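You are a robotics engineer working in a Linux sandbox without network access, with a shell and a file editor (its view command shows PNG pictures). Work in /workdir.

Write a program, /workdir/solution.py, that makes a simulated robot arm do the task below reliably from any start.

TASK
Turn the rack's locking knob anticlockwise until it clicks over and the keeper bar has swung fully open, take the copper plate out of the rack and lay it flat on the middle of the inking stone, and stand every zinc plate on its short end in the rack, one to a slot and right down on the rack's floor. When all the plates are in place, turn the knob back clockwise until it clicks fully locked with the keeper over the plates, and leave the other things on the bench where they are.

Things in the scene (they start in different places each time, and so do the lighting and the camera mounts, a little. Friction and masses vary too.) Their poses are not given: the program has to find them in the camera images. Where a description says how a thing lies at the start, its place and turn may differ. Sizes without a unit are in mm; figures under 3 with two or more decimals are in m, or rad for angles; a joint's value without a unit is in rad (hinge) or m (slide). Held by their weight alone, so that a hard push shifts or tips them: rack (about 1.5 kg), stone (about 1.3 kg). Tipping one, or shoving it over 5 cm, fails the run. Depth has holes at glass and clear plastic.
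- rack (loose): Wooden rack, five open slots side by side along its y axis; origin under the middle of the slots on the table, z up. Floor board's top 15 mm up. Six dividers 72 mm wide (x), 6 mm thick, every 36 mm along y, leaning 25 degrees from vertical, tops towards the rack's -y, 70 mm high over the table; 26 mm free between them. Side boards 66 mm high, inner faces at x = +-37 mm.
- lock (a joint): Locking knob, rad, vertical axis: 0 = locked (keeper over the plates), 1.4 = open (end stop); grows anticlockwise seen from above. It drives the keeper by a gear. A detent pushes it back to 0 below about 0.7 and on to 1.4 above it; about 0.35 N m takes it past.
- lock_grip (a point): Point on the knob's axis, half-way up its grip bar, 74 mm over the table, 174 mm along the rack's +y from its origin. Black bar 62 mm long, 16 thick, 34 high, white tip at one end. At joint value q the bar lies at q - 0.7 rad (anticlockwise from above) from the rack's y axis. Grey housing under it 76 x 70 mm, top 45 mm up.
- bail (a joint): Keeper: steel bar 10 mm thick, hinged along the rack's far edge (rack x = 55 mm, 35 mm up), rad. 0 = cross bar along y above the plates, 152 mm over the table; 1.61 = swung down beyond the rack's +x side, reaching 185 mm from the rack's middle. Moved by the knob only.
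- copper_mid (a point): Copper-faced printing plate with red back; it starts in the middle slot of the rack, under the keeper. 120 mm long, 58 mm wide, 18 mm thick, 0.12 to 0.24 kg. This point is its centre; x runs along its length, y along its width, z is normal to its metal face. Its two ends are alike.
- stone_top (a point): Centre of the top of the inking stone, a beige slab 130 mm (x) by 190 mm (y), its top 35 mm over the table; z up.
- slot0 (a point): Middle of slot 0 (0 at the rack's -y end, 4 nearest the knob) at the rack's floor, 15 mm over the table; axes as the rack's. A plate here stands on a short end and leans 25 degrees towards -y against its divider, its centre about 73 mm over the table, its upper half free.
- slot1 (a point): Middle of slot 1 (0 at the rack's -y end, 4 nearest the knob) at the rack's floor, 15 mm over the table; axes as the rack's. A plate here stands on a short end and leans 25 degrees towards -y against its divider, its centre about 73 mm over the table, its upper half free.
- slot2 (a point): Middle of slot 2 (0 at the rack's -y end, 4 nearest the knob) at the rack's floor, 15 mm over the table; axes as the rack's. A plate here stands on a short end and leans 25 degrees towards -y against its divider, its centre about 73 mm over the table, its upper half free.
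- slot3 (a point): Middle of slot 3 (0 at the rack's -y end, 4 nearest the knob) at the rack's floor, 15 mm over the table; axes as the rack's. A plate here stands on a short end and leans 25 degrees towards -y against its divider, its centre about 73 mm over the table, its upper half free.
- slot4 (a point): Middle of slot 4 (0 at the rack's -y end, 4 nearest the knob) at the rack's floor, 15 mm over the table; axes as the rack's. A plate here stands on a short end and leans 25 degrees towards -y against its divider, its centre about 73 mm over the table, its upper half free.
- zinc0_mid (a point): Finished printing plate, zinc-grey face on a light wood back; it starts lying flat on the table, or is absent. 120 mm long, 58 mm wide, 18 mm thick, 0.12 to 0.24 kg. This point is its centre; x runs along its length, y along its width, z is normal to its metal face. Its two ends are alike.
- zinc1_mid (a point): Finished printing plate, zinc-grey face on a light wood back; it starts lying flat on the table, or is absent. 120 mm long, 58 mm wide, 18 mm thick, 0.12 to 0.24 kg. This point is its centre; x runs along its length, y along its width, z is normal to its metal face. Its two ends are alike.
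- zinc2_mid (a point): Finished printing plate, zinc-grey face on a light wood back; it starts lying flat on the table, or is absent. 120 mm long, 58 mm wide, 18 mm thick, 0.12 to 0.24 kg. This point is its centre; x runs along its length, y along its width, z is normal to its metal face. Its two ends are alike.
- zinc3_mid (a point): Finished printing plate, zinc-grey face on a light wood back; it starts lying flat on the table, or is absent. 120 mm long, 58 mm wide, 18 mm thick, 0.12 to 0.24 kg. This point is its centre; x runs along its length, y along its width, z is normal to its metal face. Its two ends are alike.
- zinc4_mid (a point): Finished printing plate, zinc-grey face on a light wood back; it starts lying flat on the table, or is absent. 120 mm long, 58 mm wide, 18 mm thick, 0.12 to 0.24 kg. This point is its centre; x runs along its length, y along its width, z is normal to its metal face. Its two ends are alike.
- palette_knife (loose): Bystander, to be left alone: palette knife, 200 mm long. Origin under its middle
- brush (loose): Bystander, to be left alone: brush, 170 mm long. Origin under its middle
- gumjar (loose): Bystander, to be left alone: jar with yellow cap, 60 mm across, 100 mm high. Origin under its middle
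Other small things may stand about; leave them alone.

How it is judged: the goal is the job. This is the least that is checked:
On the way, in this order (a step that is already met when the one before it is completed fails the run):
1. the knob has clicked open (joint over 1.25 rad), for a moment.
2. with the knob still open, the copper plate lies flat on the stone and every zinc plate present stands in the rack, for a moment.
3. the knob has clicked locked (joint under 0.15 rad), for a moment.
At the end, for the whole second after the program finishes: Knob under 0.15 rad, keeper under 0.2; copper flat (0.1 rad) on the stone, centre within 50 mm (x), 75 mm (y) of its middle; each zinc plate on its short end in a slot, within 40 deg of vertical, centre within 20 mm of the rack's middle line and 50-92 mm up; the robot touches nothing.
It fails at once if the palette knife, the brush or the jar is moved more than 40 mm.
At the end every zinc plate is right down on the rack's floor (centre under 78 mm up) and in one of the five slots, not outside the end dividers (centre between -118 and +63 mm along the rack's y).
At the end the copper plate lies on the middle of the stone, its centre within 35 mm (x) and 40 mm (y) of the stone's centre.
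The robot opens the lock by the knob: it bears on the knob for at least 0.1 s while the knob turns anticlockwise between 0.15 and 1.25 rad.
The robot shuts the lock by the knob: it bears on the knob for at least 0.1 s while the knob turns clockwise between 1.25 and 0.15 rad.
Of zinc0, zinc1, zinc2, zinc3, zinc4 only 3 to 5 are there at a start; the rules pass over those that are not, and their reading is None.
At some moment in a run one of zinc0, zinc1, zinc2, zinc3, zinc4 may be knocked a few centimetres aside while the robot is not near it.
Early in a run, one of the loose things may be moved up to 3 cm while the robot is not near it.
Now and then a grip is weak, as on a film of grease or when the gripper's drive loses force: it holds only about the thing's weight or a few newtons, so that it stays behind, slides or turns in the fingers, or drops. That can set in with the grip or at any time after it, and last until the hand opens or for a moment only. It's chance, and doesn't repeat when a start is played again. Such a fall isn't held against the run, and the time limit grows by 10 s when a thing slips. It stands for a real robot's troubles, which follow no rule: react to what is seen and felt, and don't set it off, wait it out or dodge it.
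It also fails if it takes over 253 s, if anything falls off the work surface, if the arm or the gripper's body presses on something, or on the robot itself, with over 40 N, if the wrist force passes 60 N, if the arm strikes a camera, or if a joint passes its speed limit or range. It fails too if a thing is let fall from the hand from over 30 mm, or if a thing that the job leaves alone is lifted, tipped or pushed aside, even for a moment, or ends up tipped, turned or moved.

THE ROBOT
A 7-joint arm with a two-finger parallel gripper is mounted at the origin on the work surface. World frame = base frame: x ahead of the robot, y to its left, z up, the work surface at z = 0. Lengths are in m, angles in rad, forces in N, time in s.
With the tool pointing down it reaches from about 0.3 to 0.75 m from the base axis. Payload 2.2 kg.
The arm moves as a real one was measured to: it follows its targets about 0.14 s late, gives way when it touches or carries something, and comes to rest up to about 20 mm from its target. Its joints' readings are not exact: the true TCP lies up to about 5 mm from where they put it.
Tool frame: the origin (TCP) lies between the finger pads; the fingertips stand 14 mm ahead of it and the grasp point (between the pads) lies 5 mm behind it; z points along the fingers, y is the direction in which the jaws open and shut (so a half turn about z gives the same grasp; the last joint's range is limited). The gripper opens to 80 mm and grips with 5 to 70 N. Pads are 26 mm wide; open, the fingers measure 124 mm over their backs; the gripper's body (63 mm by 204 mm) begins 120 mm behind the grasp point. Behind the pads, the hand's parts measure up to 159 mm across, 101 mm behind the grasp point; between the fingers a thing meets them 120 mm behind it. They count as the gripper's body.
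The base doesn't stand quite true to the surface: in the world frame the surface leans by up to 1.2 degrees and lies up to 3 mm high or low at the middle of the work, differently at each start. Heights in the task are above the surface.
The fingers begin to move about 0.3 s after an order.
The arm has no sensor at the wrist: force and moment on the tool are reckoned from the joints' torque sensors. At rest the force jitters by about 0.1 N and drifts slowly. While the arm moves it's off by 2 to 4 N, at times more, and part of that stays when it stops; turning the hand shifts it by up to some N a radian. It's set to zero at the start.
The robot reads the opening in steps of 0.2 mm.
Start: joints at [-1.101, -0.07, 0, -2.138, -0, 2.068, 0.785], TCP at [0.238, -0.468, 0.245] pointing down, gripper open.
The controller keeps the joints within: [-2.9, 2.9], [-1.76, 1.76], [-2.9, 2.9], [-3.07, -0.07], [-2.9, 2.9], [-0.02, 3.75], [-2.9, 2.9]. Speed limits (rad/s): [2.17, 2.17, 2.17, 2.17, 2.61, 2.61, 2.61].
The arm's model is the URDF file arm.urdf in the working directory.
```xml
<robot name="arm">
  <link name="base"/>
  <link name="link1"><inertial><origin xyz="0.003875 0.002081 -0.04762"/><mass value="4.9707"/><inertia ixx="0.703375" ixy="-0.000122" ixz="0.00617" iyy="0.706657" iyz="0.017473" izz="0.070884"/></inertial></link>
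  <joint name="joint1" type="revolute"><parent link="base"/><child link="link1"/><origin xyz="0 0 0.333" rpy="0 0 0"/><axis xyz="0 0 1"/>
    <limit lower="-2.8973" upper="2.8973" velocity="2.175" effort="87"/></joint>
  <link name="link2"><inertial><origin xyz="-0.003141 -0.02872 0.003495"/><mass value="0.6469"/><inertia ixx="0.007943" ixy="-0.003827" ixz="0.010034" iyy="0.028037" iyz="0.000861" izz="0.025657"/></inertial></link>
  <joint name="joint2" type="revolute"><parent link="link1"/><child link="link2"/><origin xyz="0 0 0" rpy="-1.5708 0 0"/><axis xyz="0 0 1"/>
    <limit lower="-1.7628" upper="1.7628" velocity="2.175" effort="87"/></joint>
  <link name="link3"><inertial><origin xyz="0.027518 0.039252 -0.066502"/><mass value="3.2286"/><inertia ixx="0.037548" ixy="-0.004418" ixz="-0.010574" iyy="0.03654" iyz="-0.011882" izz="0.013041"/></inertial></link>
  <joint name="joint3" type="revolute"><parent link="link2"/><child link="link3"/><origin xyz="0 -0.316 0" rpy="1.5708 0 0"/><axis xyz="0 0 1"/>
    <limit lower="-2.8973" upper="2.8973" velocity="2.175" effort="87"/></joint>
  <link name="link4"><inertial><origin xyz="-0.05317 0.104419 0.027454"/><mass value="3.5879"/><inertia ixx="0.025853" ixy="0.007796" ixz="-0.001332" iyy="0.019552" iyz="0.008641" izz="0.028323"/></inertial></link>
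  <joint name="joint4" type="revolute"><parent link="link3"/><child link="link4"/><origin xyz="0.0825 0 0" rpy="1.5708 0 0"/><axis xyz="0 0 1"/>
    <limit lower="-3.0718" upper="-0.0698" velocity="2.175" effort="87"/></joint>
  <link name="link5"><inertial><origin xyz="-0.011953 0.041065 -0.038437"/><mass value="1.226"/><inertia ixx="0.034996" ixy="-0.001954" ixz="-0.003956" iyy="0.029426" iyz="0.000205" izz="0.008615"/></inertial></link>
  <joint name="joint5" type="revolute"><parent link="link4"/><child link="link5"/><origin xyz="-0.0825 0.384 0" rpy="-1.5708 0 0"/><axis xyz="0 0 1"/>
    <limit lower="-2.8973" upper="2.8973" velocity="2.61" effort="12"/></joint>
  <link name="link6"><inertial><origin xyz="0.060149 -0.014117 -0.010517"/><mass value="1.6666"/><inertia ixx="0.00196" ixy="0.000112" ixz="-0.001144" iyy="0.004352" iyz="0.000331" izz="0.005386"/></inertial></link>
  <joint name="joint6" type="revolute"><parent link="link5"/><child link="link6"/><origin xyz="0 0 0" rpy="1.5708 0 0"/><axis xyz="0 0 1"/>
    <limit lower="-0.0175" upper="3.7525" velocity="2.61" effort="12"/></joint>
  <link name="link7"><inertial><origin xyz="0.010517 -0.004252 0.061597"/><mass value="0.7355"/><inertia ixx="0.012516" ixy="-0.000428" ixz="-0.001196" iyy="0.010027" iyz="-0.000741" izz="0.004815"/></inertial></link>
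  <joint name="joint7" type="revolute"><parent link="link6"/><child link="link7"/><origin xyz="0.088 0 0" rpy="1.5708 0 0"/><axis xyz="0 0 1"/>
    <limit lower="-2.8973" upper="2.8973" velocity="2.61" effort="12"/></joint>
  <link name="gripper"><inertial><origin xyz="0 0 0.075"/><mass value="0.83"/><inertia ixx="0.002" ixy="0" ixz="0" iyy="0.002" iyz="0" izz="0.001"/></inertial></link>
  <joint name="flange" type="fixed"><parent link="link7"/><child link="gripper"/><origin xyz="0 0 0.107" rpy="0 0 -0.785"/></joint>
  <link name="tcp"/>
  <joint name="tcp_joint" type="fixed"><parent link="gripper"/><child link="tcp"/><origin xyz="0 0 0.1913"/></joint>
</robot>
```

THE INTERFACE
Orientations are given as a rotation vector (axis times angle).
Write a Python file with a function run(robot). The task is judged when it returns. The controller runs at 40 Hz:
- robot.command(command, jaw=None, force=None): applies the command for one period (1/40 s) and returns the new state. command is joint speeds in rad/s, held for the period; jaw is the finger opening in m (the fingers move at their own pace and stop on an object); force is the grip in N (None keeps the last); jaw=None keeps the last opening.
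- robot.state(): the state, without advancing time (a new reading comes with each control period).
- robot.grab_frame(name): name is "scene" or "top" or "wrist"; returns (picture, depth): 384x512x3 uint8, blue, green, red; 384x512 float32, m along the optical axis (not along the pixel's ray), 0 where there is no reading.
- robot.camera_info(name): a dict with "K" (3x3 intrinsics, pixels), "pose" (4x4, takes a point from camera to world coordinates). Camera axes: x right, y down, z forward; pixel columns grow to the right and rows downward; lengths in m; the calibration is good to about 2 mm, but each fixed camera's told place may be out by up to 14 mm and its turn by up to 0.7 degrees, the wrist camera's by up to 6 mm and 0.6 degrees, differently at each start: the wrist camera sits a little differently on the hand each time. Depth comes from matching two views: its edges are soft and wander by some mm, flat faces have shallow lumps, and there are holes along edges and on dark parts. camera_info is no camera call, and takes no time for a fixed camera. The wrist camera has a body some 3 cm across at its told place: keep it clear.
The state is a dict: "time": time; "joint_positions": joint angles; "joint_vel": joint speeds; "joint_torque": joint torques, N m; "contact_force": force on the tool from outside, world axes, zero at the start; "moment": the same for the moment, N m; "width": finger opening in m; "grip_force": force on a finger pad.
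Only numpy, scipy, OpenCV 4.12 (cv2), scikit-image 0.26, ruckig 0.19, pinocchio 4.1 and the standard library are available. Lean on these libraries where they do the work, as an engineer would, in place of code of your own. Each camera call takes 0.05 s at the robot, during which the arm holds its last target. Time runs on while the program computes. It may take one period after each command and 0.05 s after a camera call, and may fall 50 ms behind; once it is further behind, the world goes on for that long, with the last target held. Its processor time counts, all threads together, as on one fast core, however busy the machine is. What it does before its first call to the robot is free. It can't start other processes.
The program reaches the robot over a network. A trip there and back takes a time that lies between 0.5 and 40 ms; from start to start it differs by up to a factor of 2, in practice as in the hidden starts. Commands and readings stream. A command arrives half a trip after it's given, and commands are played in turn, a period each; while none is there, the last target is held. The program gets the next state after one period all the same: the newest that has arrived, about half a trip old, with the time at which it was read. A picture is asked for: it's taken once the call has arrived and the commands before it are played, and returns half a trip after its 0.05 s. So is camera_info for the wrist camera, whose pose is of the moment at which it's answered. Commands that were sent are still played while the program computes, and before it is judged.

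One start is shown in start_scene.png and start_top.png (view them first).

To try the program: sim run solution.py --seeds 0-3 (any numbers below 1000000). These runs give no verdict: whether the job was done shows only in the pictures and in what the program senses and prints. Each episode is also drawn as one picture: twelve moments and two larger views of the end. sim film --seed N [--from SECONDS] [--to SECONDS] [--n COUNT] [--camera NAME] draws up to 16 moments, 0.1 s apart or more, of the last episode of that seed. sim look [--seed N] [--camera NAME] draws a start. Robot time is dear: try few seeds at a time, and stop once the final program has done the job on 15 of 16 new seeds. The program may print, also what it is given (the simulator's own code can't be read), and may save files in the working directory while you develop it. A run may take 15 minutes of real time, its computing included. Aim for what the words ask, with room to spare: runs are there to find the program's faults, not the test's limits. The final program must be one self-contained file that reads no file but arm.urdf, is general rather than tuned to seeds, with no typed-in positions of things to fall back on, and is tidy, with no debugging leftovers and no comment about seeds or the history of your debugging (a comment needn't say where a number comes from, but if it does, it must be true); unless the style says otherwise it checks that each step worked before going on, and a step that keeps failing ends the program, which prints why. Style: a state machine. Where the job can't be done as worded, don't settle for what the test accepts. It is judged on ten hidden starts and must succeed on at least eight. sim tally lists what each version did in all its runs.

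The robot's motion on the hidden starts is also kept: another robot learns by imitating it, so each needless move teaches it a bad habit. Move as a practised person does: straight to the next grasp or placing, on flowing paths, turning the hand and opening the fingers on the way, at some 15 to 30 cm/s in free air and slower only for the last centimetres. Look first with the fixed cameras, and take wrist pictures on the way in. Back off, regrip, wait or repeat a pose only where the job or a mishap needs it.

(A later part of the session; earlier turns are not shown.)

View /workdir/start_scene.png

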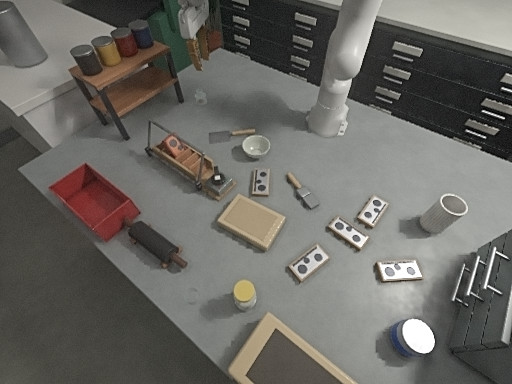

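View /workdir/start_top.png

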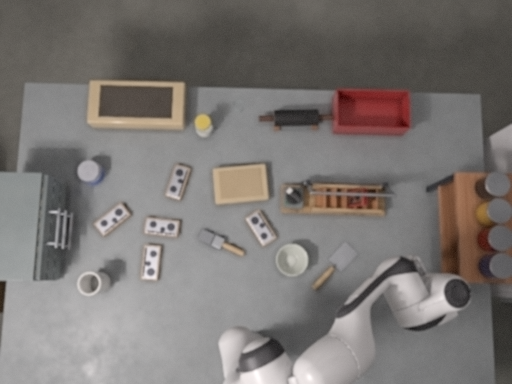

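View /workdir/pics/p.png

View /workdir/pics/w.png

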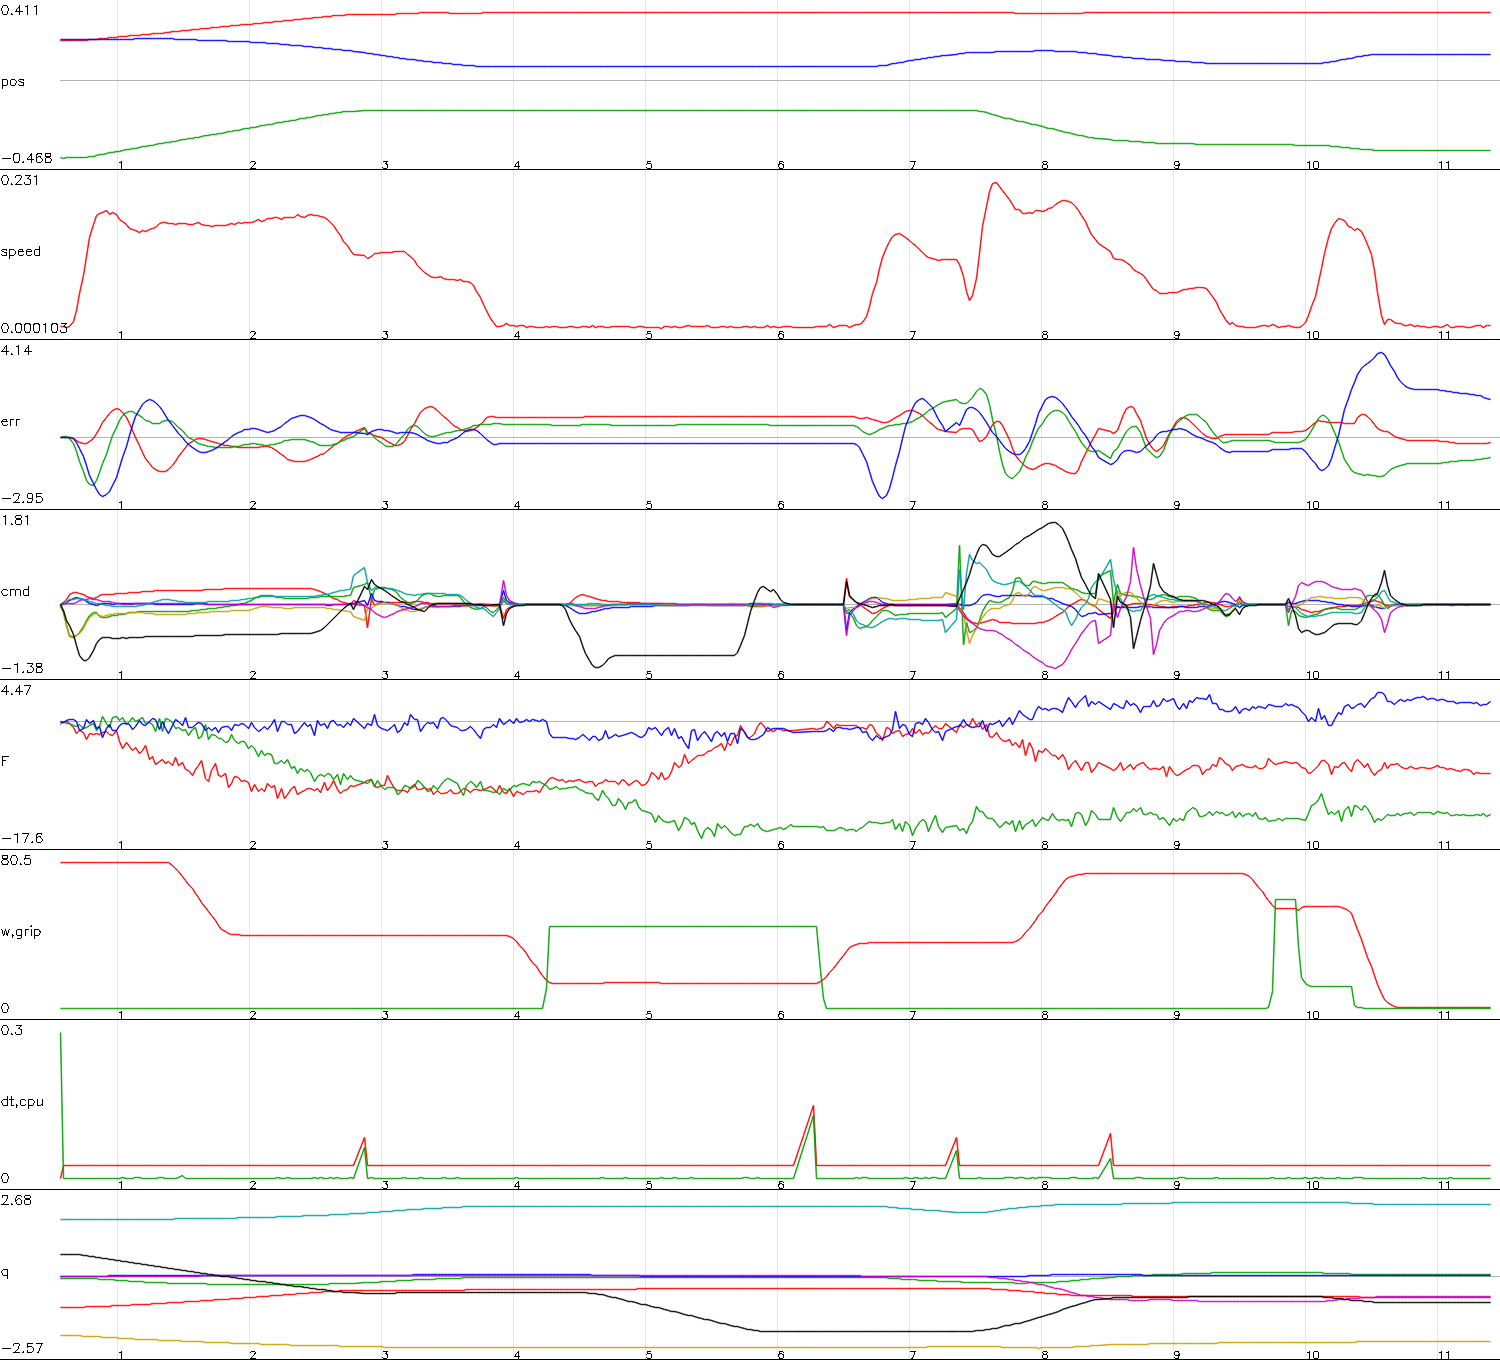

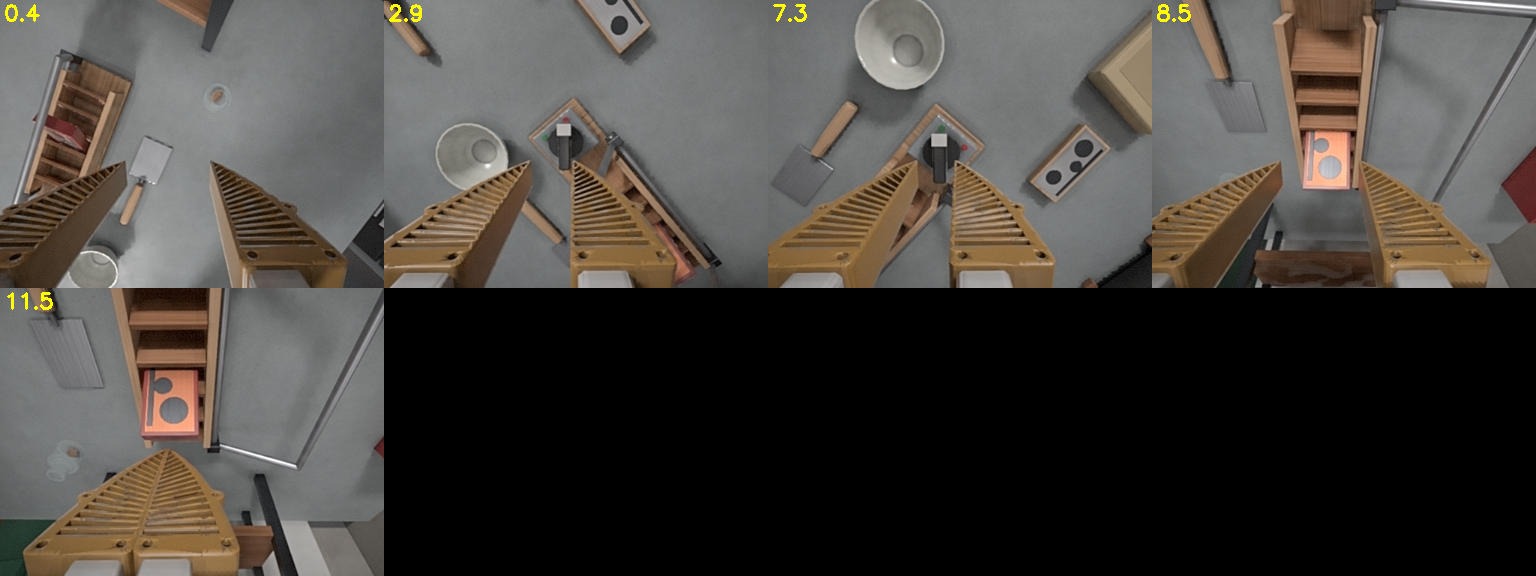

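```bash
cd /workdir; python - <<'E'
p='dev/a_head.py';s=open(p).read()
s=s.replace('''def plates_around(view, centre, radius):
    """Every plate, however it lies, whose face can be seen near a point; the best seen first."""
    near = (np.linalg.norm(view.points - centre, axis=1) < radius) & (view.heights > 0.008)
''','''def plates_among(view, chosen):
    """Every plate, however it lies, whose face is among some chosen points; the best seen first."""
    near = chosen & (view.heights > 0.008)
''')
s=s.replace('''        if match and all(distance(match.pose, other.pose) > 0.015 for other in found):
            found.append(match)
''','''        if match and to_local(view.table, to_world(match.pose, PLATE_OUTLINE))[:, 2].min() > -0.008:
            found.append(match)
''')
s=s.replace('''# ---------------------------------------------------------------------------------- perception
''','''PLATE_OUTLINE = grid([-0.5, 0, 0.5], [-0.5, 0.5], [-0.5, 0.5]) * PLATE


def inside(pose, size, points, margin):
    """Which points lie in a box that is centred on a pose, or within a margin of it."""
    return (np.abs(to_local(pose, points)) < np.asarray(size) / 2 + margin).all(1)


# ---------------------------------------------------------------------------------- perception
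''')
s=s.replace('''def slabs_on_bench(''','''def upright_plate(view, near):
    """The top face of a plate that stands on a long or short edge near a point, or None."""
    x, y, _ = to_local(view.table, near)
    tops = [match_rectangle(view, shifted(view.table, x, y, base + height), (length, PLATE[2]), 0.13, np.pi / 2)
            for base in (0, STONE[2]) for length, height in (PLATE[:2], PLATE[1::-1])]
    best = max(tops, key=lambda match: match.quality)
    return best.pose if best.quality > 0.5 else None


def slabs_on_bench(''')
s=s.replace("u, v = (np.rint(image[..., k] / np.maximum(z, 1e-3)).astype(int) for k in (0, 1))\n        inside = (u >= 0) & (u < self.depth.shape[1]) & (v >= 0) & (v < self.depth.shape[0])\n        return v * inside, u * inside, z, inside","u, v = (np.rint(image[..., k] / np.maximum(z, 1e-3)).astype(int) for k in (0, 1))\n        shown = (u >= 0) & (u < self.depth.shape[1]) & (v >= 0) & (v < self.depth.shape[0])\n        return v * shown, u * shown, z, shown")
s=s.replace("v, u, z, inside = self.pixels(points)","v, u, z, shown = self.pixels(points)").replace("np.where(inside & (seen > 0)","np.where(shown & (seen > 0)")
s=s.replace("        patch |= box_distance(to_local(rough.pose, points), np.zeros((1, 3)), (0.06, 0.03, 0)) < 0.005","        patch |= inside(rough.pose, PLATE * (1, 1, 0), points, 0.005)")
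open(p,'w').write(s)
p='dev/b_motion.py';s=open(p).read()
s=s.replace("""        firmness = 0.0 if self.yielding else 1.0
""","""        firmness = self.firmness = np.clip(self.firmness + (-0.15 if self.yielding else 0.15), 0, 1)
""").replace("        self.trim, self.rub = np.zeros(7), np.zeros(7)","        self.trim, self.rub, self.firmness = np.zeros(7), np.zeros(7), 1.0")
open(p,'w').write(s)
E
cat > dev/c_job.py <<'E'

# ------------------------------------------------------------------------------------ planning

FREE, NEAR, SLIDE, SLOW = 0.27, 0.13, 0.08, 0.06   # speeds, from free air to the last centimetres
GRIP_PLATE, GRIP_KNOB, GRIP_PIVOT = 60.0, 45.0, 20.0
PLATE_WEIGHT = 1.8
WIDE = 0.074      # finger opening around a plate
HOVER = 0.085     # distance from a grasp at which the wrist picture is taken
DANGLE = 0.095    # how far below the tool a plate hangs that has swung down in the fingers
HAND_OUTLINE = np.vstack([grid([-0.013, 0.013], [-0.04, 0.04], [FINGERTIP]), grid([0], [-0.07, 0.07], [-0.05]),
                          grid([-0.032, 0.032], np.linspace(-0.1, 0.1, 5), [-0.12]), [[0.085, 0.025, -0.155]]])


def hand_clearance(points, pose, opening):
    """Distance from the nearest point to the hand, whose large parts are taken oversize."""
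    local = to_local(pose, points)
    local = local[(np.abs(local - (0, 0, -0.16)) < (0.13, 0.15, 0.21)).all(1)]
    local[:, 1] = np.abs(local[:, 1])
    thickness = np.clip(0.003 + 0.42 * (FINGERTIP - local[:, 2]), 0.003, 0.042)
    fingers = np.maximum.reduce([np.abs(local[:, 0]) - PAD_HALF_WIDTH, local[:, 2] - FINGERTIP,
                                 opening / 2 - local[:, 1], local[:, 1] - opening / 2 - thickness])
    body = box_distance(local, np.array([[0, 0, -0.17], [0, 0, -0.28], [0.06, 0, -0.18]]),
                        np.array([[0.042, 0.112, 0.055], [0.07, 0.07, 0.08], [0.035, 0.05, 0.035]]))
    return np.minimum(fingers, body).min(initial=0.03)


def grasp_on(plate, tilt=np.radians(30), inset=0.018):
    """Hand pose across a plate's width, fingertips `inset` from its centre and short of its back."""
    tips = (-inset, 0, 0.003 - PLATE[2] / 2 + PAD_HALF_WIDTH * np.sin(tilt))
    return shifted(plate @ hand_pose((*tips, 0, tilt, 0)), z=-FINGERTIP)


def grasp_tilt(held):
    """The `tilt` of grasp_on, from a plate's pose in the tool frame."""
    return np.arctan2(held[2, 0], held[0, 0])


def slot_pose(rack, slot, lean=LEAN, height=RACK_FLOOR + 0.0038):
    """A plate with the middle of its lower end at a height in a slot's middle plane."""
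    foot = (0, SLOT_Y[slot] - (height - RACK_FLOOR) * np.tan(LEAN), height)
    upright = plane_frame(foot, (0, np.cos(lean), np.sin(lean)), (0, 0, -1))
    return shifted(rack @ upright, x=-PLATE[0] / 2)


def slot_of(rack, plate):
    """The slot that a plate's lower end is in, or None, and whether the plate is right down."""
    local = inverse(rack) @ plate
    down = local[:3, 0] * -np.sign(local[2, 0])
    x, y, z = local[:3, 3] + down * PLATE[0] / 2
    offsets = np.abs(SLOT_Y - y - (z - RACK_FLOOR) * np.tan(LEAN))
    if abs(x) > 0.02 or z > 0.06 or offsets.min() > 0.014 or down[2] > -np.cos(0.68):
        return None, False
    return int(offsets.argmin()), bool(local[2, 3] < 0.077)


@dataclass
class Grasp:
    plate: np.ndarray
    pose: np.ndarray
    opening: float
    cost: float


# Tilt in degrees, inset, opening, and what the choice costs against the plain grasp.
GRASP_CHOICES = ((30, 0.018, WIDE, 0), (30, 0.034, WIDE, 0.4), (22, 0.018, WIDE, 0.5), (40, 0.018, WIDE, 0.6),
                 (30, 0.018, 0.067, 1.0), (30, 0.034, 0.067, 1.3), (22, 0.044, 0.067, 1.8),
                 (42, 0.044, 0.067, 1.9))


def plan_grasp(kinematics, plates, obstacles, near):
    """The best way to take one of the plate poses by its -x end, or None.

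    Clearance counts most, then room in the joints, then a short move from the pose `near`.
    """
    best = None
    for plate in plates:
        others = obstacles[inside(plate, PLATE, obstacles, 0.3) & ~inside(plate, PLATE, obstacles, 0.005)]
        for tilt, inset, opening, price in GRASP_CHOICES:
            pose = grasp_on(plate, np.radians(tilt), inset)
            move = hand_vector(pose) - hand_vector(near)
            cost = price + np.linalg.norm(move[:3]) + 0.5 * abs(move[3])
            if pose[2, 2] > -np.cos(0.9) or abs(pose[2, 1]) > 0.65 or (best and cost >= best.cost):
                continue
            clearance = hand_clearance(others, pose, opening)
            room = min(kinematics.room(pose), kinematics.room(shifted(pose, z=-HOVER)))
            cost += 400 * max(0, 0.009 - clearance) + 8 * max(0, 0.3 - room)
            if clearance > -0.004 and room > 0.03 and (best is None or cost < best.cost):
                best = Grasp(plate, pose, opening, cost)
    return best


class Relief:
    """Heights of the obstacles over the bench, each widened by 3 cm."""

    CELL = 0.01
    SHAPE = np.ceil(np.ptp(BENCH, axis=0) / CELL).astype(int)

    def __init__(self, obstacles):
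        heights = np.zeros(self.SHAPE, np.float32)
        np.maximum.at(heights, self.cells(obstacles), obstacles[:, 2])
        self.heights = cv2.dilate(heights, cv2.getStructuringElement(cv2.MORPH_ELLIPSE, (7, 7)))

    def cells(self, points):
        return tuple(np.clip(((points[:, :2] - BENCH[0]) / self.CELL).astype(int), 0, self.SHAPE - 1).T)

    def lack(self, points):
        """How much some points must rise to be clear of the obstacles."""
        return max(0.0, (self.heights[self.cells(points)] + 0.025 - points[:, 2]).max())

    def arc(self, start, goal, held):
        """Legs from start to goal on an arc just high enough for the hand and what it holds."""
        a, b = hand_vector(start), hand_vector(goal)
        length = np.linalg.norm((b - a)[:2])
        if length < 0.06:
            return [Leg(goal, NEAR)]
        shares = np.linspace(0, 1, 31)
        lack = []
        for share in shares:
            pose = hand_pose(a + share * (b - a))
            probes = [to_world(pose, HAND_OUTLINE)]
            if held is not None:
                probes += [to_world(pose @ held, PLATE_OUTLINE), [pose[:3, 3] - (0, 0, DANGLE - 0.015)]]
            lack.append(self.lack(np.vstack(probes)))
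        edge = min(0.33, 0.12 / length)
        rise = np.minimum(1, np.minimum(shares, 1 - shares) / edge)
        lack = lack - np.where(shares < 0.5, lack[0], lack[-1]) * (1 - rise)
        height = np.clip((lack / np.maximum(rise, 0.4)).max(), min(0.03, 0.06 * length), 0.15)
        poses = [raised(hand_pose(a + share * (b - a)), height) for share in (edge, 1 - edge)] + [goal]
        return [Leg(pose, FREE, 0.6) for pose in poses]


# --------------------------------------------------------------------------------- the machine

class Job:
    """The state machine. Each state is a method that returns the next state, or None at the end.

    Without mishaps: survey, turn_knob, then choose, fetch, lift and lay (copper) or stand (zinc)
    for each plate, then turn_knob and finish. The other states recover from slips and drops.
    """

    TRIES = 7

    def __init__(self, robot):
        kinematics, self.rack_model = Kinematics(), RackModel()
        self.robot, self.arm = robot, Arm(robot, kinematics)
        self.mount = self.wrist_intrinsics = self.scene_intrinsics = self.scene_pose = None
        self.table = self.rack = self.stone = None
        self.scene = self.fixtures = self.obstacles = None
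        self.zinc_count = 0
        self.lying = []            # plates that the scene camera last saw flat on the bench
        self.hidden = []           # plates that it saw earlier, but no longer
        self.racked = {}           # slot -> pose of the zinc plate in it
        self.copper, self.copper_laid = None, False
        self.stray = None          # a zinc plate that a mishap has left somewhere
        self.unlocked = False
        self.grasp = None
        self.held = None           # the gripped plate's pose in the tool frame
        self.missing = None        # where a plate that must be looked for is thought to be
        self.exit = self.arm.pose  # where the move that is under way ends
        self.mishaps = 0

    def run(self):
        state = self.survey
        while state:
            state = state()

    def mishap(self, what):
        self.mishaps += 1
        print(f"{self.arm.state['time']:.1f} s: {what}")
        if self.mishaps >= self.TRIES:
            raise Failed(f'{self.TRIES} mishaps in one step, the last: {what}')

    # Looking

    def look_wrist(self):
        picture, depth, tool = self.arm.picture('wrist')
        return View(picture, depth, self.wrist_intrinsics, tool @ self.mount).level(self.table), tool

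    def look_scene(self):
        picture, depth, tool = self.arm.picture('scene')
        self.note_bench(View(picture, depth, self.scene_intrinsics, self.scene_pose, 2).level(self.table), tool)

    def note_bench(self, view, tool):
        """Note the stone, the flat plates and the obstacles that a scene picture shows."""
        self.scene = view
        if not self.copper_laid:
            self.stone = next((match.pose for match in slabs_on_bench(view, STONE, 0.4)), self.stone)
        lying = [shifted(match.pose, z=-PLATE[2] / 2) for match in slabs_on_bench(view, PLATE, 0.48)]
        self.hidden = [old for old in self.lying + self.hidden if all(distance(old, new) > 0.05 for new in lying)]
        self.lying = lying
        points = view.points[(view.heights > 0.008) & on_bench(view.points)]
        links = self.arm.kinematics.skeleton(self.arm.state['joint_positions'])
        points = points[(cKDTree(links).query(points)[0] > 0.14)
                        & ~inside(shifted(tool, z=-0.05), (0.04, 0.16, 0.12), points, 0.03)
                        & ~inside(shifted(tool, 0.02, 0, -0.17), (0.14, 0.22, 0.14), points, 0.03)]
        if self.fixtures is None:
            self.fixtures = points[(points[:, 2] > 0.045) & ~inside(self.rack, (0.2, 0.52, 0.4), points, 0)][::2]
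        self.obstacles = np.vstack([points, self.fixtures])

    def align_scene(self, by_scene, by_wrist):
        """Shift the scene camera's pose towards agreement with the wrist camera."""
        if distance(by_scene, by_wrist) < 0.025:
            self.scene_pose[:2, 3] += 0.6 * (by_wrist - by_scene)[:2, 3]

    def relief(self):
        rack = [grid([-0.045, 0, 0.045], np.linspace(-0.13, 0.11, 9), [0.07]),
                grid([-0.02, 0.02], [KNOB_Y - 0.025, KNOB_Y + 0.025], [KNOB_TOP])]
        if not self.unlocked:
            rack.append(grid([0], np.linspace(-0.155, 0.125, 10), [KEEPER_TOP]))
        return Relief(np.vstack([self.obstacles, to_world(self.rack, np.vstack(rack))]
                                + [to_world(plate, PLATE_OUTLINE) for plate in self.racked.values()]))

    def update_rack(self, view, reach):
        rack = self.rack_model.fit(view, self.rack, reach)
        if rack is not None:
            self.rack = rack
        return rack is not None

    def stone_in(self, view):
        local = inverse(view.table) @ self.stone
        top = view.table @ frame((*local[:2, 3], STONE[2]), angles=heading(local))
        match = match_rectangle(view, top, STONE, 0.045, 0.2, 0.006)
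        return match.pose if match.cover > 0.25 and match.gaps < 0.1 else self.stone

    def update_held(self, view, tool):
        """Measure how the plate sits between the fingers; False if it can't be made out there."""
        def candidates():
            yield fit_plate(view, tool @ self.held, 0.015, 0.1)
            yield from plates_among(view, inside(tool, (0.2, 0.046, 0.2), view.points, 0))

        for match in filter(None, candidates()):
            seen = inverse(tool) @ match.pose
            if abs(seen[1, 1]) > 0.97 and abs(seen[1, 3]) < 0.01 and np.linalg.norm(seen[:3, 3]) < 0.075:
                seen = end_for_end(seen) if seen[1, 1] > 0 else seen
                normal = seen[:3, 2] * (1, 0, 1)
                self.held = plane_frame(seen[:3, 3] * (1, 0, 1), normal / np.linalg.norm(normal), seen[:3, 0])
                return True
        return False

    def sits_well(self, most_tilt):
        """Whether the plate is still held by its upper half, and the hand not too far turned to it."""
        tips = to_local(self.held, np.array([0, 0, FINGERTIP]))
        return np.radians(14) < grasp_tilt(self.held) < np.radians(most_tilt) and -0.062 < tips[0] < 0

    def unexplained(self, view, near):
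        """The points of a view around a place that belong to nothing known."""
        chosen = np.linalg.norm((view.points - near)[:, :2], axis=1) < 0.22
        chosen &= (view.heights > 0.008) & (view.heights < 0.16)
        points = view.points[chosen]
        known = self.rack_model.surface_distance(to_local(self.rack, points)) < 0.004
        known |= inside(shifted(self.stone, z=-STONE[2] / 2 - 0.007), STONE, points, 0.012)
        for plate in [*self.racked.values()] + [self.copper] * self.copper_laid:
            known |= inside(plate, PLATE, points, 0.005)
        chosen[chosen] = ~known
        return chosen

    # Feeling and small moves

    def dropped(self):
        return self.arm.width < PLATE[1] - 0.010

    def slipping(self):
        return self.dropped() or max(state['grip_force'] for state in list(self.arm.history)[-3:]) < GRIP_PLATE / 2

    def press_watch(self, direction, limit):
        """A test for a push against `direction` that has built up from now on."""
        idle = self.arm.force(8)
        return lambda: (idle - self.arm.force()) @ direction > limit

    def travel(self, goal, *onward):
        """Set off for a goal over everything known, and on; returns the time of reaching the goal."""
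        legs = self.relief().arc(self.exit, goal, self.held)
        self.exit = goal
        return self.arm.go(legs + [Leg(pose, speed, 0.6) for pose, speed in onward], append=True)[len(legs) - 1]

    def draw_back(self, pose, speed=NEAR):
        self.arm.yielding, self.exit = False, pose
        return self.arm.go([Leg(pose, speed, 0.35)])[0]

    def close_fingers(self, force):
        """Shut the fingers as the move under way ends, and wait until they stand."""
        arm = self.arm
        arm.jaw, arm.grip, before = 0.0, force, arm.width
        arm.run()
        arm.yielding = True
        arm.run(arm.clock + 1.5, lambda: arm.width < before - 0.002
                and abs(arm.width - arm.history[-4]['width']) < 0.0005)

    def let_go(self, opening, away):
        """Open the fingers, look over the bench meanwhile, and start to draw back."""
        arm = self.arm
        arm.jaw, arm.yielding, ordered = opening, True, arm.clock
        arm.run(ordered + 0.15)
        self.look_scene()
        arm.load, self.held = 0.0, None
        arm.run(arm.clock + 1.5, lambda: arm.clock > ordered + 0.35 and arm.width > opening - 0.008)
        return self.draw_back(shifted(arm.pose, z=-away))

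    # States of the job

    def survey(self):
        """Calibrate the wrist camera, and find the rack, the stone and the plates."""
        robot, tool = self.robot, self.arm.pose
        wrist, scene = robot.camera_info('wrist'), robot.camera_info('scene')
        self.wrist_intrinsics, self.scene_intrinsics = wrist['K'], scene['K']
        self.mount = wrist_mount(*robot.grab_frame('wrist'), wrist['K'], inverse(tool) @ wrist['pose'],
                                 self.arm.width)
        for _ in range(3):
            shot = (*robot.grab_frame('scene'), scene['K'])
            told = View(*shot, scene['pose']).level(np.eye(4), (0.04, 0.015, 0.006, 0.004))
            error = to_world(told.table, np.r_[BENCH.mean(0), 0])[2]
            self.scene_pose, self.table = raised(scene['pose'], -error), raised(told.table, -error)
            view = View(*shot, self.scene_pose.copy(), 2).level(self.table)
            self.rack = self.rack_model.search(view)
            if self.rack is not None:
                self.note_bench(view, tool)
                self.zinc_count = len(self.lying)
            if self.stone is not None and 3 <= self.zinc_count <= len(SLOT_Y):
                return self.turn_knob
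        raise Failed('the scene camera does not show the rack, the stone and 3 to 5 zinc plates')

    def knob_grasp(self, angle):
        return self.rack @ hand_pose((0, KNOB_Y, 0.064 + FINGERTIP, np.pi / 2 + angle - KNOB_OPEN / 2, 0, 0))

    def turn_knob(self):
        """Turn the knob from the end it stands at to the other one."""
        arm, opening, above = self.arm, 0.040, 0.1
        start, goal = (KNOB_OPEN, 0.0) if self.unlocked else (0.0, KNOB_OPEN)
        expected = self.knob_grasp(start)
        arrival = self.travel(raised(expected, above), (raised(expected, 0.05), NEAR))
        arm.run(arrival - 1.0)
        arm.jaw = opening
        arm.run(arrival + 0.05)
        view, _ = self.look_wrist()
        angle = knob_angle(view, self.rack) if self.update_rack(view, 0.042) else None
        if angle is None:
            self.mishap('the wrist camera does not show the rack and its knob')
            self.draw_back(raised(expected, above + 0.04))
            return self.turn_knob
        if not self.unlocked:
            self.align_scene(expected, self.knob_grasp(start))
        grasp = self.knob_grasp(start if abs(angle - start) < 0.2 else angle)
        arm.run(arm.go([Leg(raised(grasp, 0.042), NEAR, 0.3), Leg(grasp, SLIDE, 0.3)])[0])
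        if not arm.run(arm.path.rest - 0.3, self.press_watch((0, 0, -1), 9)):
            self.mishap('the fingers met something on the way to the knob')
            self.draw_back(raised(grasp, above))
            return self.turn_knob
        self.close_fingers(GRIP_KNOB)
        if abs(arm.width - KNOB_BAR[1]) < 0.008:
            arm.go([Leg(self.knob_grasp(goal), SLOW, 0.4, turn_rate=1.1)])
            arm.run(arm.path.rest - 0.15)
        arm.run(self.let_go(opening - 0.004, above) - 0.3)
        view, _ = self.look_wrist()
        self.update_rack(view, 0.012)
        angle = knob_angle(view, self.rack)
        if angle is None or abs(angle - goal) > 0.14:
            self.mishap('the knob has not clicked over')
            return self.turn_knob
        self.unlocked, self.mishaps = not self.unlocked, 0
        if not self.unlocked:
            return self.finish
        self.copper = slot_pose(self.rack, len(SLOT_Y) // 2, LEAN + 0.12)
        return self.choose

    def choose(self):
        """Pick the next plate and the grasp on it, or go on to lock up."""
        if not self.copper_laid:
            plates = [self.copper]
        elif self.stray is not None:
            plates = [self.stray]
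        elif self.lying:
            plates = self.lying
        elif len(self.racked) < self.zinc_count:
            plates = self.hidden
        else:
            return self.review
        if not plates:
            raise Failed('a zinc plate is missing')
        grasp = plan_grasp(self.arm.kinematics, plates + [end_for_end(plate) for plate in plates],
                           self.obstacles, self.knob_grasp(KNOB_OPEN / 2))
        if grasp is None:
            raise Failed('there is no room to grasp the next plate')
        self.grasp = grasp
        self.lying, self.hidden = ([plate for plate in group if distance(plate, grasp.plate) > 0.035]
                                   for group in (self.lying, self.hidden))
        return self.fetch

    def fetch(self):
        """Go to the plate, put the grasp right with the wrist camera, and take hold."""
        arm, planned = self.arm, self.grasp
        arrival = self.travel(shifted(planned.pose, z=-HOVER), (shifted(planned.pose, z=-0.045), NEAR))
        arm.run(arrival - 0.9)
        arm.jaw = planned.opening
        arm.run(arrival + 0.05)
        view, tool = self.look_wrist()
        match = fit_plate(view, planned.plate, 0.03, 0.3)
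        if match is None:
            self.mishap('the plate is not where it was seen')
            self.missing = planned.plate
            self.draw_back(self.exit)
            return self.search
        if self.copper_laid and self.stray is None:
            self.align_scene(planned.plate, match.pose)
        beyond = (view.heights > 0.006) & (to_local(tool, view.points)[:, 2] > FINGERTIP + 0.015)
        grasp = plan_grasp(arm.kinematics, [match.pose], thinned(view.points[beyond], 2500), tool)
        if grasp is None:
            self.mishap('there is no room for the fingers at this end of the plate')
            self.obstacles = np.vstack([self.obstacles, view.points[beyond]])
            self.draw_back(self.exit)
            return self.note_found(match.pose)
        self.grasp, arm.jaw = grasp, grasp.opening
        aside = np.linalg.norm(to_local(planned.pose, grasp.pose[:3, 3])[:2])
        lined_up = shifted(grasp.pose, z=-0.032 - min(aside, 0.025))
        arm.run(arm.go([Leg(lined_up, NEAR, 0.3), Leg(grasp.pose, SLIDE, 0.3)])[0])
        if not arm.run(arm.path.rest - 0.25, self.press_watch(grasp.pose[:3, 2], 9)):
            self.mishap('the fingers met something on the way to the plate')
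            self.draw_back(shifted(grasp.pose, z=-HOVER))
            return self.fetch
        self.close_fingers(GRIP_PLATE)
        if not -0.007 < arm.width - PLATE[1] < 0.004:
            self.mishap('the fingers did not close on the plate')
            self.missing = grasp.plate
            self.let_go(WIDE, HOVER)
            return self.search
        self.held = inverse(grasp.pose) @ grasp.plate
        return self.lift

    def lift(self):
        """Take the plate up, or out along its slot, and see that it comes along as it was gripped."""
        arm, grasp = self.arm, self.grasp
        clear = raised(grasp.pose, 0.085)
        if slot_of(self.rack, grasp.plate)[0] is not None:
            clear[:3, 3] = grasp.pose[:3, 3] - 0.11 * (grasp.plate[:3, 0] + slot_pose(self.rack, 0)[:3, 0]) / 2
        arm.load, gripped = PLATE_WEIGHT, self.held
        if (arm.run(self.draw_back(clear, 0.14) - 0.35, self.slipping) and self.update_held(*self.look_wrist())
                and abs(grasp_tilt(self.held) - grasp_tilt(gripped)) < 0.14 and distance(self.held, gripped) < 0.012):
            return self.stand if self.copper_laid else self.lay
        self.mishap('the plate slips as it is lifted')
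        return self.put_back

    def lay(self):
        """Carry the copper plate to the middle of the stone and lay it flat."""
        arm = self.arm

        def flat(turn, height=0.0):
            return shifted(self.stone, z=PLATE[2] / 2 + height) @ frame(angles=turn) @ inverse(self.held)

        def awkwardness(turn):
            return (abs(hand_vector(flat(turn))[3] - hand_vector(self.exit)[3])
                    + 200 * max(0, 0.015 - hand_clearance(self.obstacles, flat(turn, 0.025), WIDE))
                    + 8 * max(0, 0.3 - arm.kinematics.room(flat(turn))))

        turn = min(np.pi / 2 * np.arange(4), key=awkwardness)
        if not arm.run(self.travel(flat(turn, 0.085), (flat(turn, 0.04), NEAR)) + 0.05, self.slipping):
            return self.slipped
        view, tool = self.look_wrist()
        self.stone = self.stone_in(view)
        if not (self.update_held(view, tool) and self.sits_well(47)):
            return self.slipped
        arm.run(arm.go([Leg(flat(turn, 0.02), NEAR, 0.3), Leg(flat(turn, -0.002), SLOW, 0.3)])[0], self.dropped)
        if self.dropped():
            return self.slipped
        if not arm.run(arm.path.rest - 0.1, self.press_watch((0, 0, -1), 9)):
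            arm.halt()
        self.missing, stone = flat(turn) @ self.held, self.stone
        arm.run(self.let_go(WIDE, 0.08) - 0.3)
        self.stone = stone
        match = fit_plate(self.look_wrist()[0], self.missing)
        if match and self.on_stone(match.pose):
            return self.note_found(match.pose)
        self.mishap('the copper plate does not lie on the middle of the stone')
        return self.search

    def on_stone(self, plate):
        local = inverse(self.stone) @ plate
        return (np.abs(local[:3, 3] - (0, 0, PLATE[2] / 2)) < (0.018, 0.022, 0.012)).all() and local[2, 2] > 0.997

    def stand(self):
        """Carry a zinc plate to a free slot and slide it down to the rack's floor."""
        arm = self.arm
        slot = min(set(range(len(SLOT_Y))) - set(self.racked), key=lambda k: (k + 1 in self.racked, k))

        def present_lean(tool):
            return np.arcsin(np.clip(to_local(self.rack, (tool @ self.held)[:3, 0] + self.rack[:3, 3])[1], -1, 1))

        def mouth(back, lean=LEAN):
            """Hand pose with the plate's lower end `back` from just inside the slot."""
            return shifted(slot_pose(self.rack, slot, lean, 0.06), x=-back) @ inverse(self.held)

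        arrival = self.travel(mouth(0.062), (mouth(0.035), SLOW))
        if arrival - arm.clock > 1.0:
            if not arm.run(arrival - 0.7, self.slipping):
                return self.slipped
            view, tool = self.look_wrist()
            self.update_rack(view, 0.036)
            if not (self.update_held(view, tool) and self.sits_well(75)):
                return self.slipped
            arrival = arm.go([Leg(mouth(0.062), FREE), Leg(mouth(0.035), SLOW, 0.6)])[0]
        if not arm.run(arrival + 0.05, self.dropped):
            return self.slipped
        view, tool = self.look_wrist()
        self.update_rack(view, 0.012)
        if not (self.update_held(view, tool) and self.sits_well(85)):
            return self.slipped
        # A plate that has swung down in the fingers enters as it hangs and is leant over inside.
        lean = LEAN if present_lean(tool) > LEAN - 0.15 else max(0.0, present_lean(tool))
        seated = slot_pose(self.rack, slot)
        bottom = shifted(seated, x=0.003, z=-0.001) @ inverse(self.held)
        ends = arm.go([Leg(mouth(0.028, lean), SLOW, 0.3), Leg(mouth(0, lean), SLOW, 0.2), Leg(bottom, SLIDE, 0.2)])
        arm.run(ends[0], self.dropped)
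        pressed = self.press_watch(seated[:3, 0], 7)
        if not arm.run(arm.path.rest - 0.05, lambda: pressed() or self.dropped()):
            arm.halt()
        if not self.dropped():
            view, tool = self.look_wrist()
            self.update_held(view, tool)
            if to_local(seated, (tool @ self.held)[:3, 3])[0] < -0.015:
                self.mishap('the plate caught on the way into its slot')
                self.draw_back(mouth(0.062))
                return self.stand
        self.missing = slot_pose(self.rack, slot, LEAN + 0.07)
        arm.run(self.let_go(WIDE, 0.075) - 0.3)
        view, _ = self.look_wrist()
        self.update_rack(view, 0)
        match = fit_plate(view, self.missing)
        if match and slot_of(self.rack, match.pose) == (slot, True):
            return self.note_found(match.pose)
        self.mishap('the plate does not stand right down in its slot')
        return self.search

    def note_found(self, plate):
        """Book the plate in hand as done if it is in its place, else as to be fetched again."""
        slot, down = slot_of(self.rack, plate)
        if not self.copper_laid:
            self.copper, self.copper_laid = plate, self.on_stone(plate)
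            done = self.copper_laid
        else:
            done = down and slot not in self.racked
            self.stray = None if done else plate
            if done:
                self.racked[slot] = plate
        if done:
            self.mishaps = 0
        return self.choose

    def review(self):
        """Before locking, see in the last scene picture that the copper has not been knocked aside."""
        stone = self.stone_in(self.scene)
        face = shifted(stone, z=PLATE[2]) @ frame(angles=heading(inverse(stone) @ self.copper))
        match = match_rectangle(self.scene, face, PLATE, 0.07, 0.6, 0.006)
        if match.quality > 0.48 and (np.abs(to_local(stone, match.pose[:3, 3])[:2]) > (0.027, 0.032)).any():
            self.mishap('the copper plate has been knocked off the middle of the stone')
            self.copper, self.copper_laid = shifted(match.pose, z=-PLATE[2] / 2), False
            return self.choose
        return self.turn_knob

    def finish(self):
        self.arm.run()

    # States after a mishap

    def put_back(self):
        """Lower a plate that slips while being lifted back onto its place, to grip it afresh."""
        arm, grasp = self.arm, self.grasp
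        if not self.dropped():
            arm.go([Leg(grasp.pose, NEAR, 0.25)])
            pressed = self.press_watch((0, 0, -1), 10)
            arm.run(unless=lambda: pressed() or self.dropped())
        arm.halt()
        self.missing = grasp.plate
        self.let_go(WIDE, max(0.02, HOVER + to_local(grasp.pose, arm.pose[:3, 3])[2]))
        return self.search

    def slipped(self):
        self.mishap('the plate has dropped' if self.dropped() else 'the plate slips in the fingers')
        return self.give_up_grip if self.dropped() else self.set_down

    def give_up_grip(self):
        arm = self.arm
        self.missing = arm.pose @ self.held
        arm.jaw, arm.load, self.held = WIDE, 0.0, None
        self.draw_back(raised(arm.pose, 0.02))
        return self.search

    def free_place(self):
        """A pose for the held plate, flat on the stone or the bench, close by and clear all round."""
        tool, relief = self.arm.pose, self.relief()
        turn = frame(angles=hand_vector(tool)[3])
        if not self.copper_laid and np.linalg.norm((tool - self.stone)[:2, 3]) < 0.15:
            return shifted(self.stone, z=PLATE[2] / 2) @ inverse(frame(angles=heading(self.stone))) @ turn
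        here = to_local(self.table, tool[:3, 3]) * (1, 1, 0)
        places = here + grid(*[np.arange(-0.45, 0.46, 0.03)] * 2, [PLATE[2] / 2])
        places = places[on_bench(places) & (np.abs(np.linalg.norm(places, axis=1) - 0.5) < 0.18)]
        footprint = to_world(turn, grid(np.linspace(-0.06, 0.08, 6), [-0.03, 0, 0.03], [0]))
        for place in places[np.argsort(np.linalg.norm(places - here, axis=1))]:
            if relief.heights[relief.cells(place + footprint)].max() == 0:
                plate = self.table @ frame(place) @ turn
                if (hand_clearance(self.obstacles, grasp_on(plate), WIDE) > 0.01
                        and self.arm.kinematics.room(grasp_on(plate)) > 0.1):
                    return plate
        raise Failed('there is no free place to set the plate down')

    def set_down(self):
        """Lay a slipping plate down: its hanging end first, then over about that end until flat."""
        arm, plate = self.arm, self.free_place()
        flat = grasp_on(plate)
        poses = [flat.copy() for _ in range(3)]
        for pose, (ahead, up) in zip(poses, ((0.8, 1.05), (0.25, 0.6), (0, 0.03))):
            pose[:3, 3] += DANGLE * (ahead * plate[:3, 0] + up * plate[:3, 2])
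        self.exit = arm.pose
        self.draw_back(self.exit)
        if not arm.run(self.travel(poses[0], (poses[1], SLIDE), (poses[2], SLIDE)) + 0.3, self.dropped):
            return self.give_up_grip
        arm.grip, arm.yielding = GRIP_PIVOT, True
        pressed = self.press_watch((0, 0, -1), 20)
        if not arm.run(unless=lambda: pressed() or self.dropped()):
            arm.halt()
        self.missing = plate
        self.let_go(WIDE, HOVER)
        return self.search

    def search(self):
        """Find the plate that is missing: from where the hand is, then from above and round it."""
        arm, near = self.arm, self.missing[:3, 3]
        others = self.lying + self.hidden
        others = [plate for plate in others if distance(plate, self.missing) > 0.035]
        by_rack = inside(self.rack, (0.2, 0.4, 1), near[None], 0)[0]
        facing, tilt = (heading(self.rack) + np.pi / 2, -0.35) if by_rack else (hand_vector(arm.pose)[3], 0.0)
        for swing, height in ((None, None), (0.0, 0.22), (-0.9, 0.26), (0.9, 0.26)):
            if swing is not None:
                above = hand_pose((*near[:2], 0, facing + swing, tilt, 0))
                above = shifted(above, x=-0.03, z=-height)
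                if arm.kinematics.room(above) < 0.1:
                    continue
                self.travel(above)
            arm.run()
            arm.run(arm.clock + 1.5, lambda: arm.width > 0.06)
            view, _ = self.look_wrist()
            if by_rack:
                self.update_rack(view, 0)
            matches = [match for match in plates_among(view, self.unexplained(view, near))
                       if match.quality > (0.25 if slot_of(self.rack, match.pose)[0] is not None else 0.5)]
            self.look_scene()
            found = [(view, match.pose) for match in matches] + [(self.scene, plate) for plate in self.lying]
            found = [(seen_in, plate) for seen_in, plate in found
                     if all(distance(plate, other) > 0.016 if plate[2, 3] - other[2, 3] > 0.01
                            else distance(plate, other) > 0.04 for other in others)
                     and (self.copper_laid or seen_in.redness(plate) > 1.15) and plate[2, 2] > 0.25]
            if found:
                return self.note_found(found[0][1])
            top = upright_plate(view, near)
            if top is not None and not inside(self.rack, (0.1, 0.42, 1), top[None, :3, 3], 0)[0]:
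                self.missing = top
                return self.topple
        raise Failed('the plate that slipped cannot be found')

    def topple(self):
        """Push over a plate that stands on an edge, towards its freer side; `missing` is its top."""
        arm, top, relief = self.arm, self.missing, self.relief()
        self.mishap('the plate has come to stand on an edge')

        def pushing(side, along):
            return top @ hand_pose((0, side * along, FINGERTIP - 0.015, side * np.pi / 2, 0, 0))

        def crowding(side):
            landing = to_world(top, grid([-0.04, 0, 0.04], side * np.array([0.05, 0.07]), [0]))
            return relief.heights[relief.cells(landing)].max() + (arm.kinematics.room(pushing(side, 0)) < 0.1)

        side = min((1, -1), key=crowding)
        arm.jaw = 0.0
        self.travel(raised(pushing(side, -0.04), 0.05), (pushing(side, -0.04), NEAR))
        arm.run()
        arm.go([Leg(pushing(side, 0.012), SLOW)])
        arm.run(unless=self.press_watch(side * top[:3, 1], 8))
        self.draw_back(raised(arm.pose, 0.11))
        arm.run(arm.clock + 0.3)
        arm.jaw, self.missing = WIDE, shifted(top, y=0.045 * side)
        return self.search


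def run(robot):
    try:
        Job(robot).run()
    except Failed as why:
        print(f'Stopped: {why}')
E
sh dev/build.sh; time sim run dev/run.py --seeds 0; python dev/show.py
```

```text
seed 0: ran (52.05 s, 0.59 s of it while the program computed)
  peaks (forces smoothed over 0.04 s; joint_speed as a share of its limit): {'wrist_N': 7.67, 'joint_speed': 0.8}
  printed:
    0.2639 zinc 3 racked [0, 1, 2] survey@0 turn_knob@0 choose@7 fetch@7 lift@9 lay@10 choose@14 fetch@14 lift@18 stand@19 choose@25 fetch@25 lift@28 stand@29 choose@33 fetch@33 lift@38 stand@38 choose@45 review@45 turn_knob@45 finish@50
seed 0 drawn, picture: /workdir/pics/film_29_0.png
1 run
0.00 STATE survey
0.34 fit d=[2.0, -20.0, -0.0] yaw 0.085
0.39 STATE turn_knob
2.70 fit d=[9.0, -1.7, 6.9] yaw -0.003
2.70 knob_angle 0.015000000000000013
6.86 fit d=[-0.8, -2.6, 2.3] yaw -0.008
6.86 knob_angle 1.415
6.86 STATE choose
6.86 plan_grasp cost 0.21 open 0.074 vec [ 4.120e-01 -3.940e-01  1.010e-01  1.605e+00 -4.920e-01  1.000e-03]
6.86 STATE fetch
8.10 fit_plate d=[4.2, 3.2, 3.4] cover 0.57 gaps 0.02 spill 0.01 rackframe [-3.2, -28.4, 68.0] nz 33.0
8.10 plan_grasp cost 0.07 open 0.074 vec [ 0.409 -0.39   0.099  1.613 -0.47   0.024]
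9.43 STATE lift
10.13 fit_plate d=[-1.2, -0.0, 2.5] cover 0.91 gaps 0.04 spill 0.01 rackframe [-2.9, -58.2, 126.9] nz 32.9
10.13 update_held (True, [15.5, 0.0, 20.7], np.float64(30.0))
10.13 STATE lay
12.68 fit_plate d=[-0.0, -0.1, -0.2] cover 0.90 gaps 0.03 spill 0.01 rackframe [164.1, 479.3, 119.5] nz 89.4
12.68 update_held (True, [15.4, 0.0, 20.8], np.float64(30.1))
14.47 fit_plate d=[-1.3, -0.0, 4.5] cover 0.92 gaps 0.04 spill 0.00 rackframe [164.3, 483.7, 48.5] nz 89.6
14.47 STATE choose
14.47 plan_grasp cost 1.62 open 0.074 vec [ 0.304  0.345  0.03   3.758  0.52  -0.025]
14.47 STATE fetch
17.01 fit_plate d=[-1.3, 0.2, -1.2] cover 0.93 gaps 0.04 spill 0.00 rackframe [-103.1, 693.8, 14.3] nz 89.3
17.01 plan_grasp cost 0.08 open 0.074 vec [ 3.050e-01  3.460e-01  2.900e-02  3.747e+00  5.110e-01 -3.000e-03]
18.28 STATE lift
18.82 fit_plate d=[1.2, -0.0, 0.0] cover 0.91 gaps 0.04 spill 0.01 rackframe [-103.4, 693.3, 52.7] nz 88.9
18.82 update_held (True, [16.4, 0.0, 24.0], np.float64(30.3))
18.82 STATE stand
21.68 fit d=[-2.7, 0.6, -1.2] yaw -0.008
21.68 fit_plate d=[-1.2, 1.2, 0.1] cover 0.90 gaps 0.03 spill 0.00 rackframe [-19.8, 44.1, 187.2] nz 38.9
21.68 update_held (True, [15.4, -0.0, 23.3], np.float64(30.2))
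22.43 fit d=[-1.1, 2.0, -0.6] yaw 0.004
22.43 fit_plate d=[0.0, -0.0, 0.1] cover 0.90 gaps 0.03 spill 0.00 rackframe [1.8, -141.5, 166.6] nz 25.4
22.43 update_held (True, [15.4, 0.0, 23.2], np.float64(30.1))
24.17 fit_plate d=[1.3, 1.2, 0.5] cover 0.59 gaps 0.01 spill 0.01 rackframe [-0.6, -100.7, 73.0] nz 25.9
24.17 update_held (True, [16.8, -0.0, 23.5], np.float64(29.2))
25.21 fit d=[0.3, 0.7, 0.4] yaw -0.000
25.21 fit_plate d=[2.3, 0.0, 1.4] cover 0.56 gaps 0.02 spill 0.01 rackframe [-0.4, -101.1, 69.8] nz 33.2
25.21 STATE choose
25.27 plan_grasp cost 0.21 open 0.074 vec [ 0.572 -0.096  0.019  1.62   0.544  0.009]
25.27 STATE fetch
26.85 fit_plate d=[-4.3, -0.0, 5.2] cover 0.92 gaps 0.03 spill 0.00 rackframe [172.2, 275.1, 9.7] nz 89.8
26.85 plan_grasp cost 0.08 open 0.074 vec [ 0.573 -0.1    0.025  1.639  0.526  0.   ]
28.12 STATE lift
28.66 fit_plate d=[1.8, -0.0, 1.1] cover 0.91 gaps 0.04 spill 0.01 rackframe [173.7, 277.7, 50.1] nz 89.5
28.66 update_held (True, [17.4, 0.0, 23.4], np.float64(30.0))
28.66 STATE stand
29.84 fit d=[1.0, -3.3, 0.7] yaw 0.002
29.84 fit_plate d=[0.0, -0.0, 0.1] cover 0.90 gaps 0.04 spill 0.01 rackframe [77.8, 73.7, 155.1] nz 55.1
29.84 update_held (True, [17.5, 0.0, 23.3], np.float64(30.0))
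30.60 fit d=[-1.1, 2.7, -0.9] yaw -0.000
30.60 fit_plate d=[0.0, -0.0, 0.1] cover 0.90 gaps 0.03 spill 0.01 rackframe [1.4, -103.9, 168.0] nz 25.9
30.60 update_held (True, [17.5, 0.0, 23.2], np.float64(29.9))
32.33 fit_plate d=[1.3, -0.1, 0.5] cover 0.59 gaps 0.01 spill 0.02 rackframe [0.8, -64.4, 72.4] nz 26.0
32.33 update_held (True, [18.9, 0.0, 23.5], np.float64(29.0))
33.36 fit d=[0.3, 0.8, 0.0] yaw -0.003
33.36 fit_plate d=[2.3, -0.9, 1.4] cover 0.56 gaps 0.03 spill 0.01 rackframe [0.8, -65.3, 70.0] nz 33.2
33.36 STATE choose
33.36 plan_grasp cost 3.72 open 0.074 vec [0.49  0.375 0.029 1.65  0.544 0.008]
33.36 STATE fetch
36.40 fit_plate d=[2.9, 4.1, -0.7] cover 0.92 gaps 0.03 spill 0.00 rackframe [96.5, 770.9, 9.9] nz 89.5
36.40 plan_grasp cost 0.10 open 0.074 vec [ 0.485  0.393  0.029  1.671  0.531 -0.005]
37.88 STATE lift
38.41 fit_plate d=[-0.0, 1.2, 2.3] cover 0.91 gaps 0.04 spill 0.01 rackframe [96.2, 771.6, 51.4] nz 89.6
38.41 update_held (True, [16.5, -0.0, 21.5], np.float64(30.2))
38.41 STATE stand
41.17 fit d=[1.9, -4.1, 1.0] yaw 0.010
41.17 fit_plate d=[0.0, 1.2, 0.2] cover 0.91 gaps 0.03 spill 0.01 rackframe [18.3, 116.4, 183.3] nz 39.6
41.17 update_held (True, [16.6, -0.0, 21.3], np.float64(30.1))
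41.91 fit d=[-1.2, 3.5, -0.8] yaw -0.010
41.91 fit_plate d=[-0.0, 1.2, -0.0] cover 0.91 gaps 0.03 spill 0.01 rackframe [1.8, -68.5, 167.8] nz 25.6
41.91 update_held (True, [16.6, -0.0, 21.3], np.float64(30.1))
43.67 fit_plate d=[1.3, 1.3, 0.3] cover 0.59 gaps 0.01 spill 0.02 rackframe [-0.3, -28.5, 72.0] nz 25.7
43.67 update_held (True, [17.8, -0.0, 21.7], np.float64(29.5))
44.70 fit d=[-0.5, 1.4, 0.9] yaw -0.001
44.70 fit_plate d=[2.2, -0.0, 2.4] cover 0.56 gaps 0.02 spill 0.01 rackframe [0.5, -29.1, 69.5] nz 33.2
44.70 STATE choose
44.70 STATE review
44.70 STATE turn_knob
45.96 fit d=[3.1, -4.4, 0.3] yaw 0.006
45.96 knob_angle 1.415
50.13 fit d=[1.0, 2.0, -1.9] yaw 0.009
50.13 knob_angle 0.0
50.13 STATE finish

real	1m45.615s
user	0m0.038s
sys	0m0.024s
```

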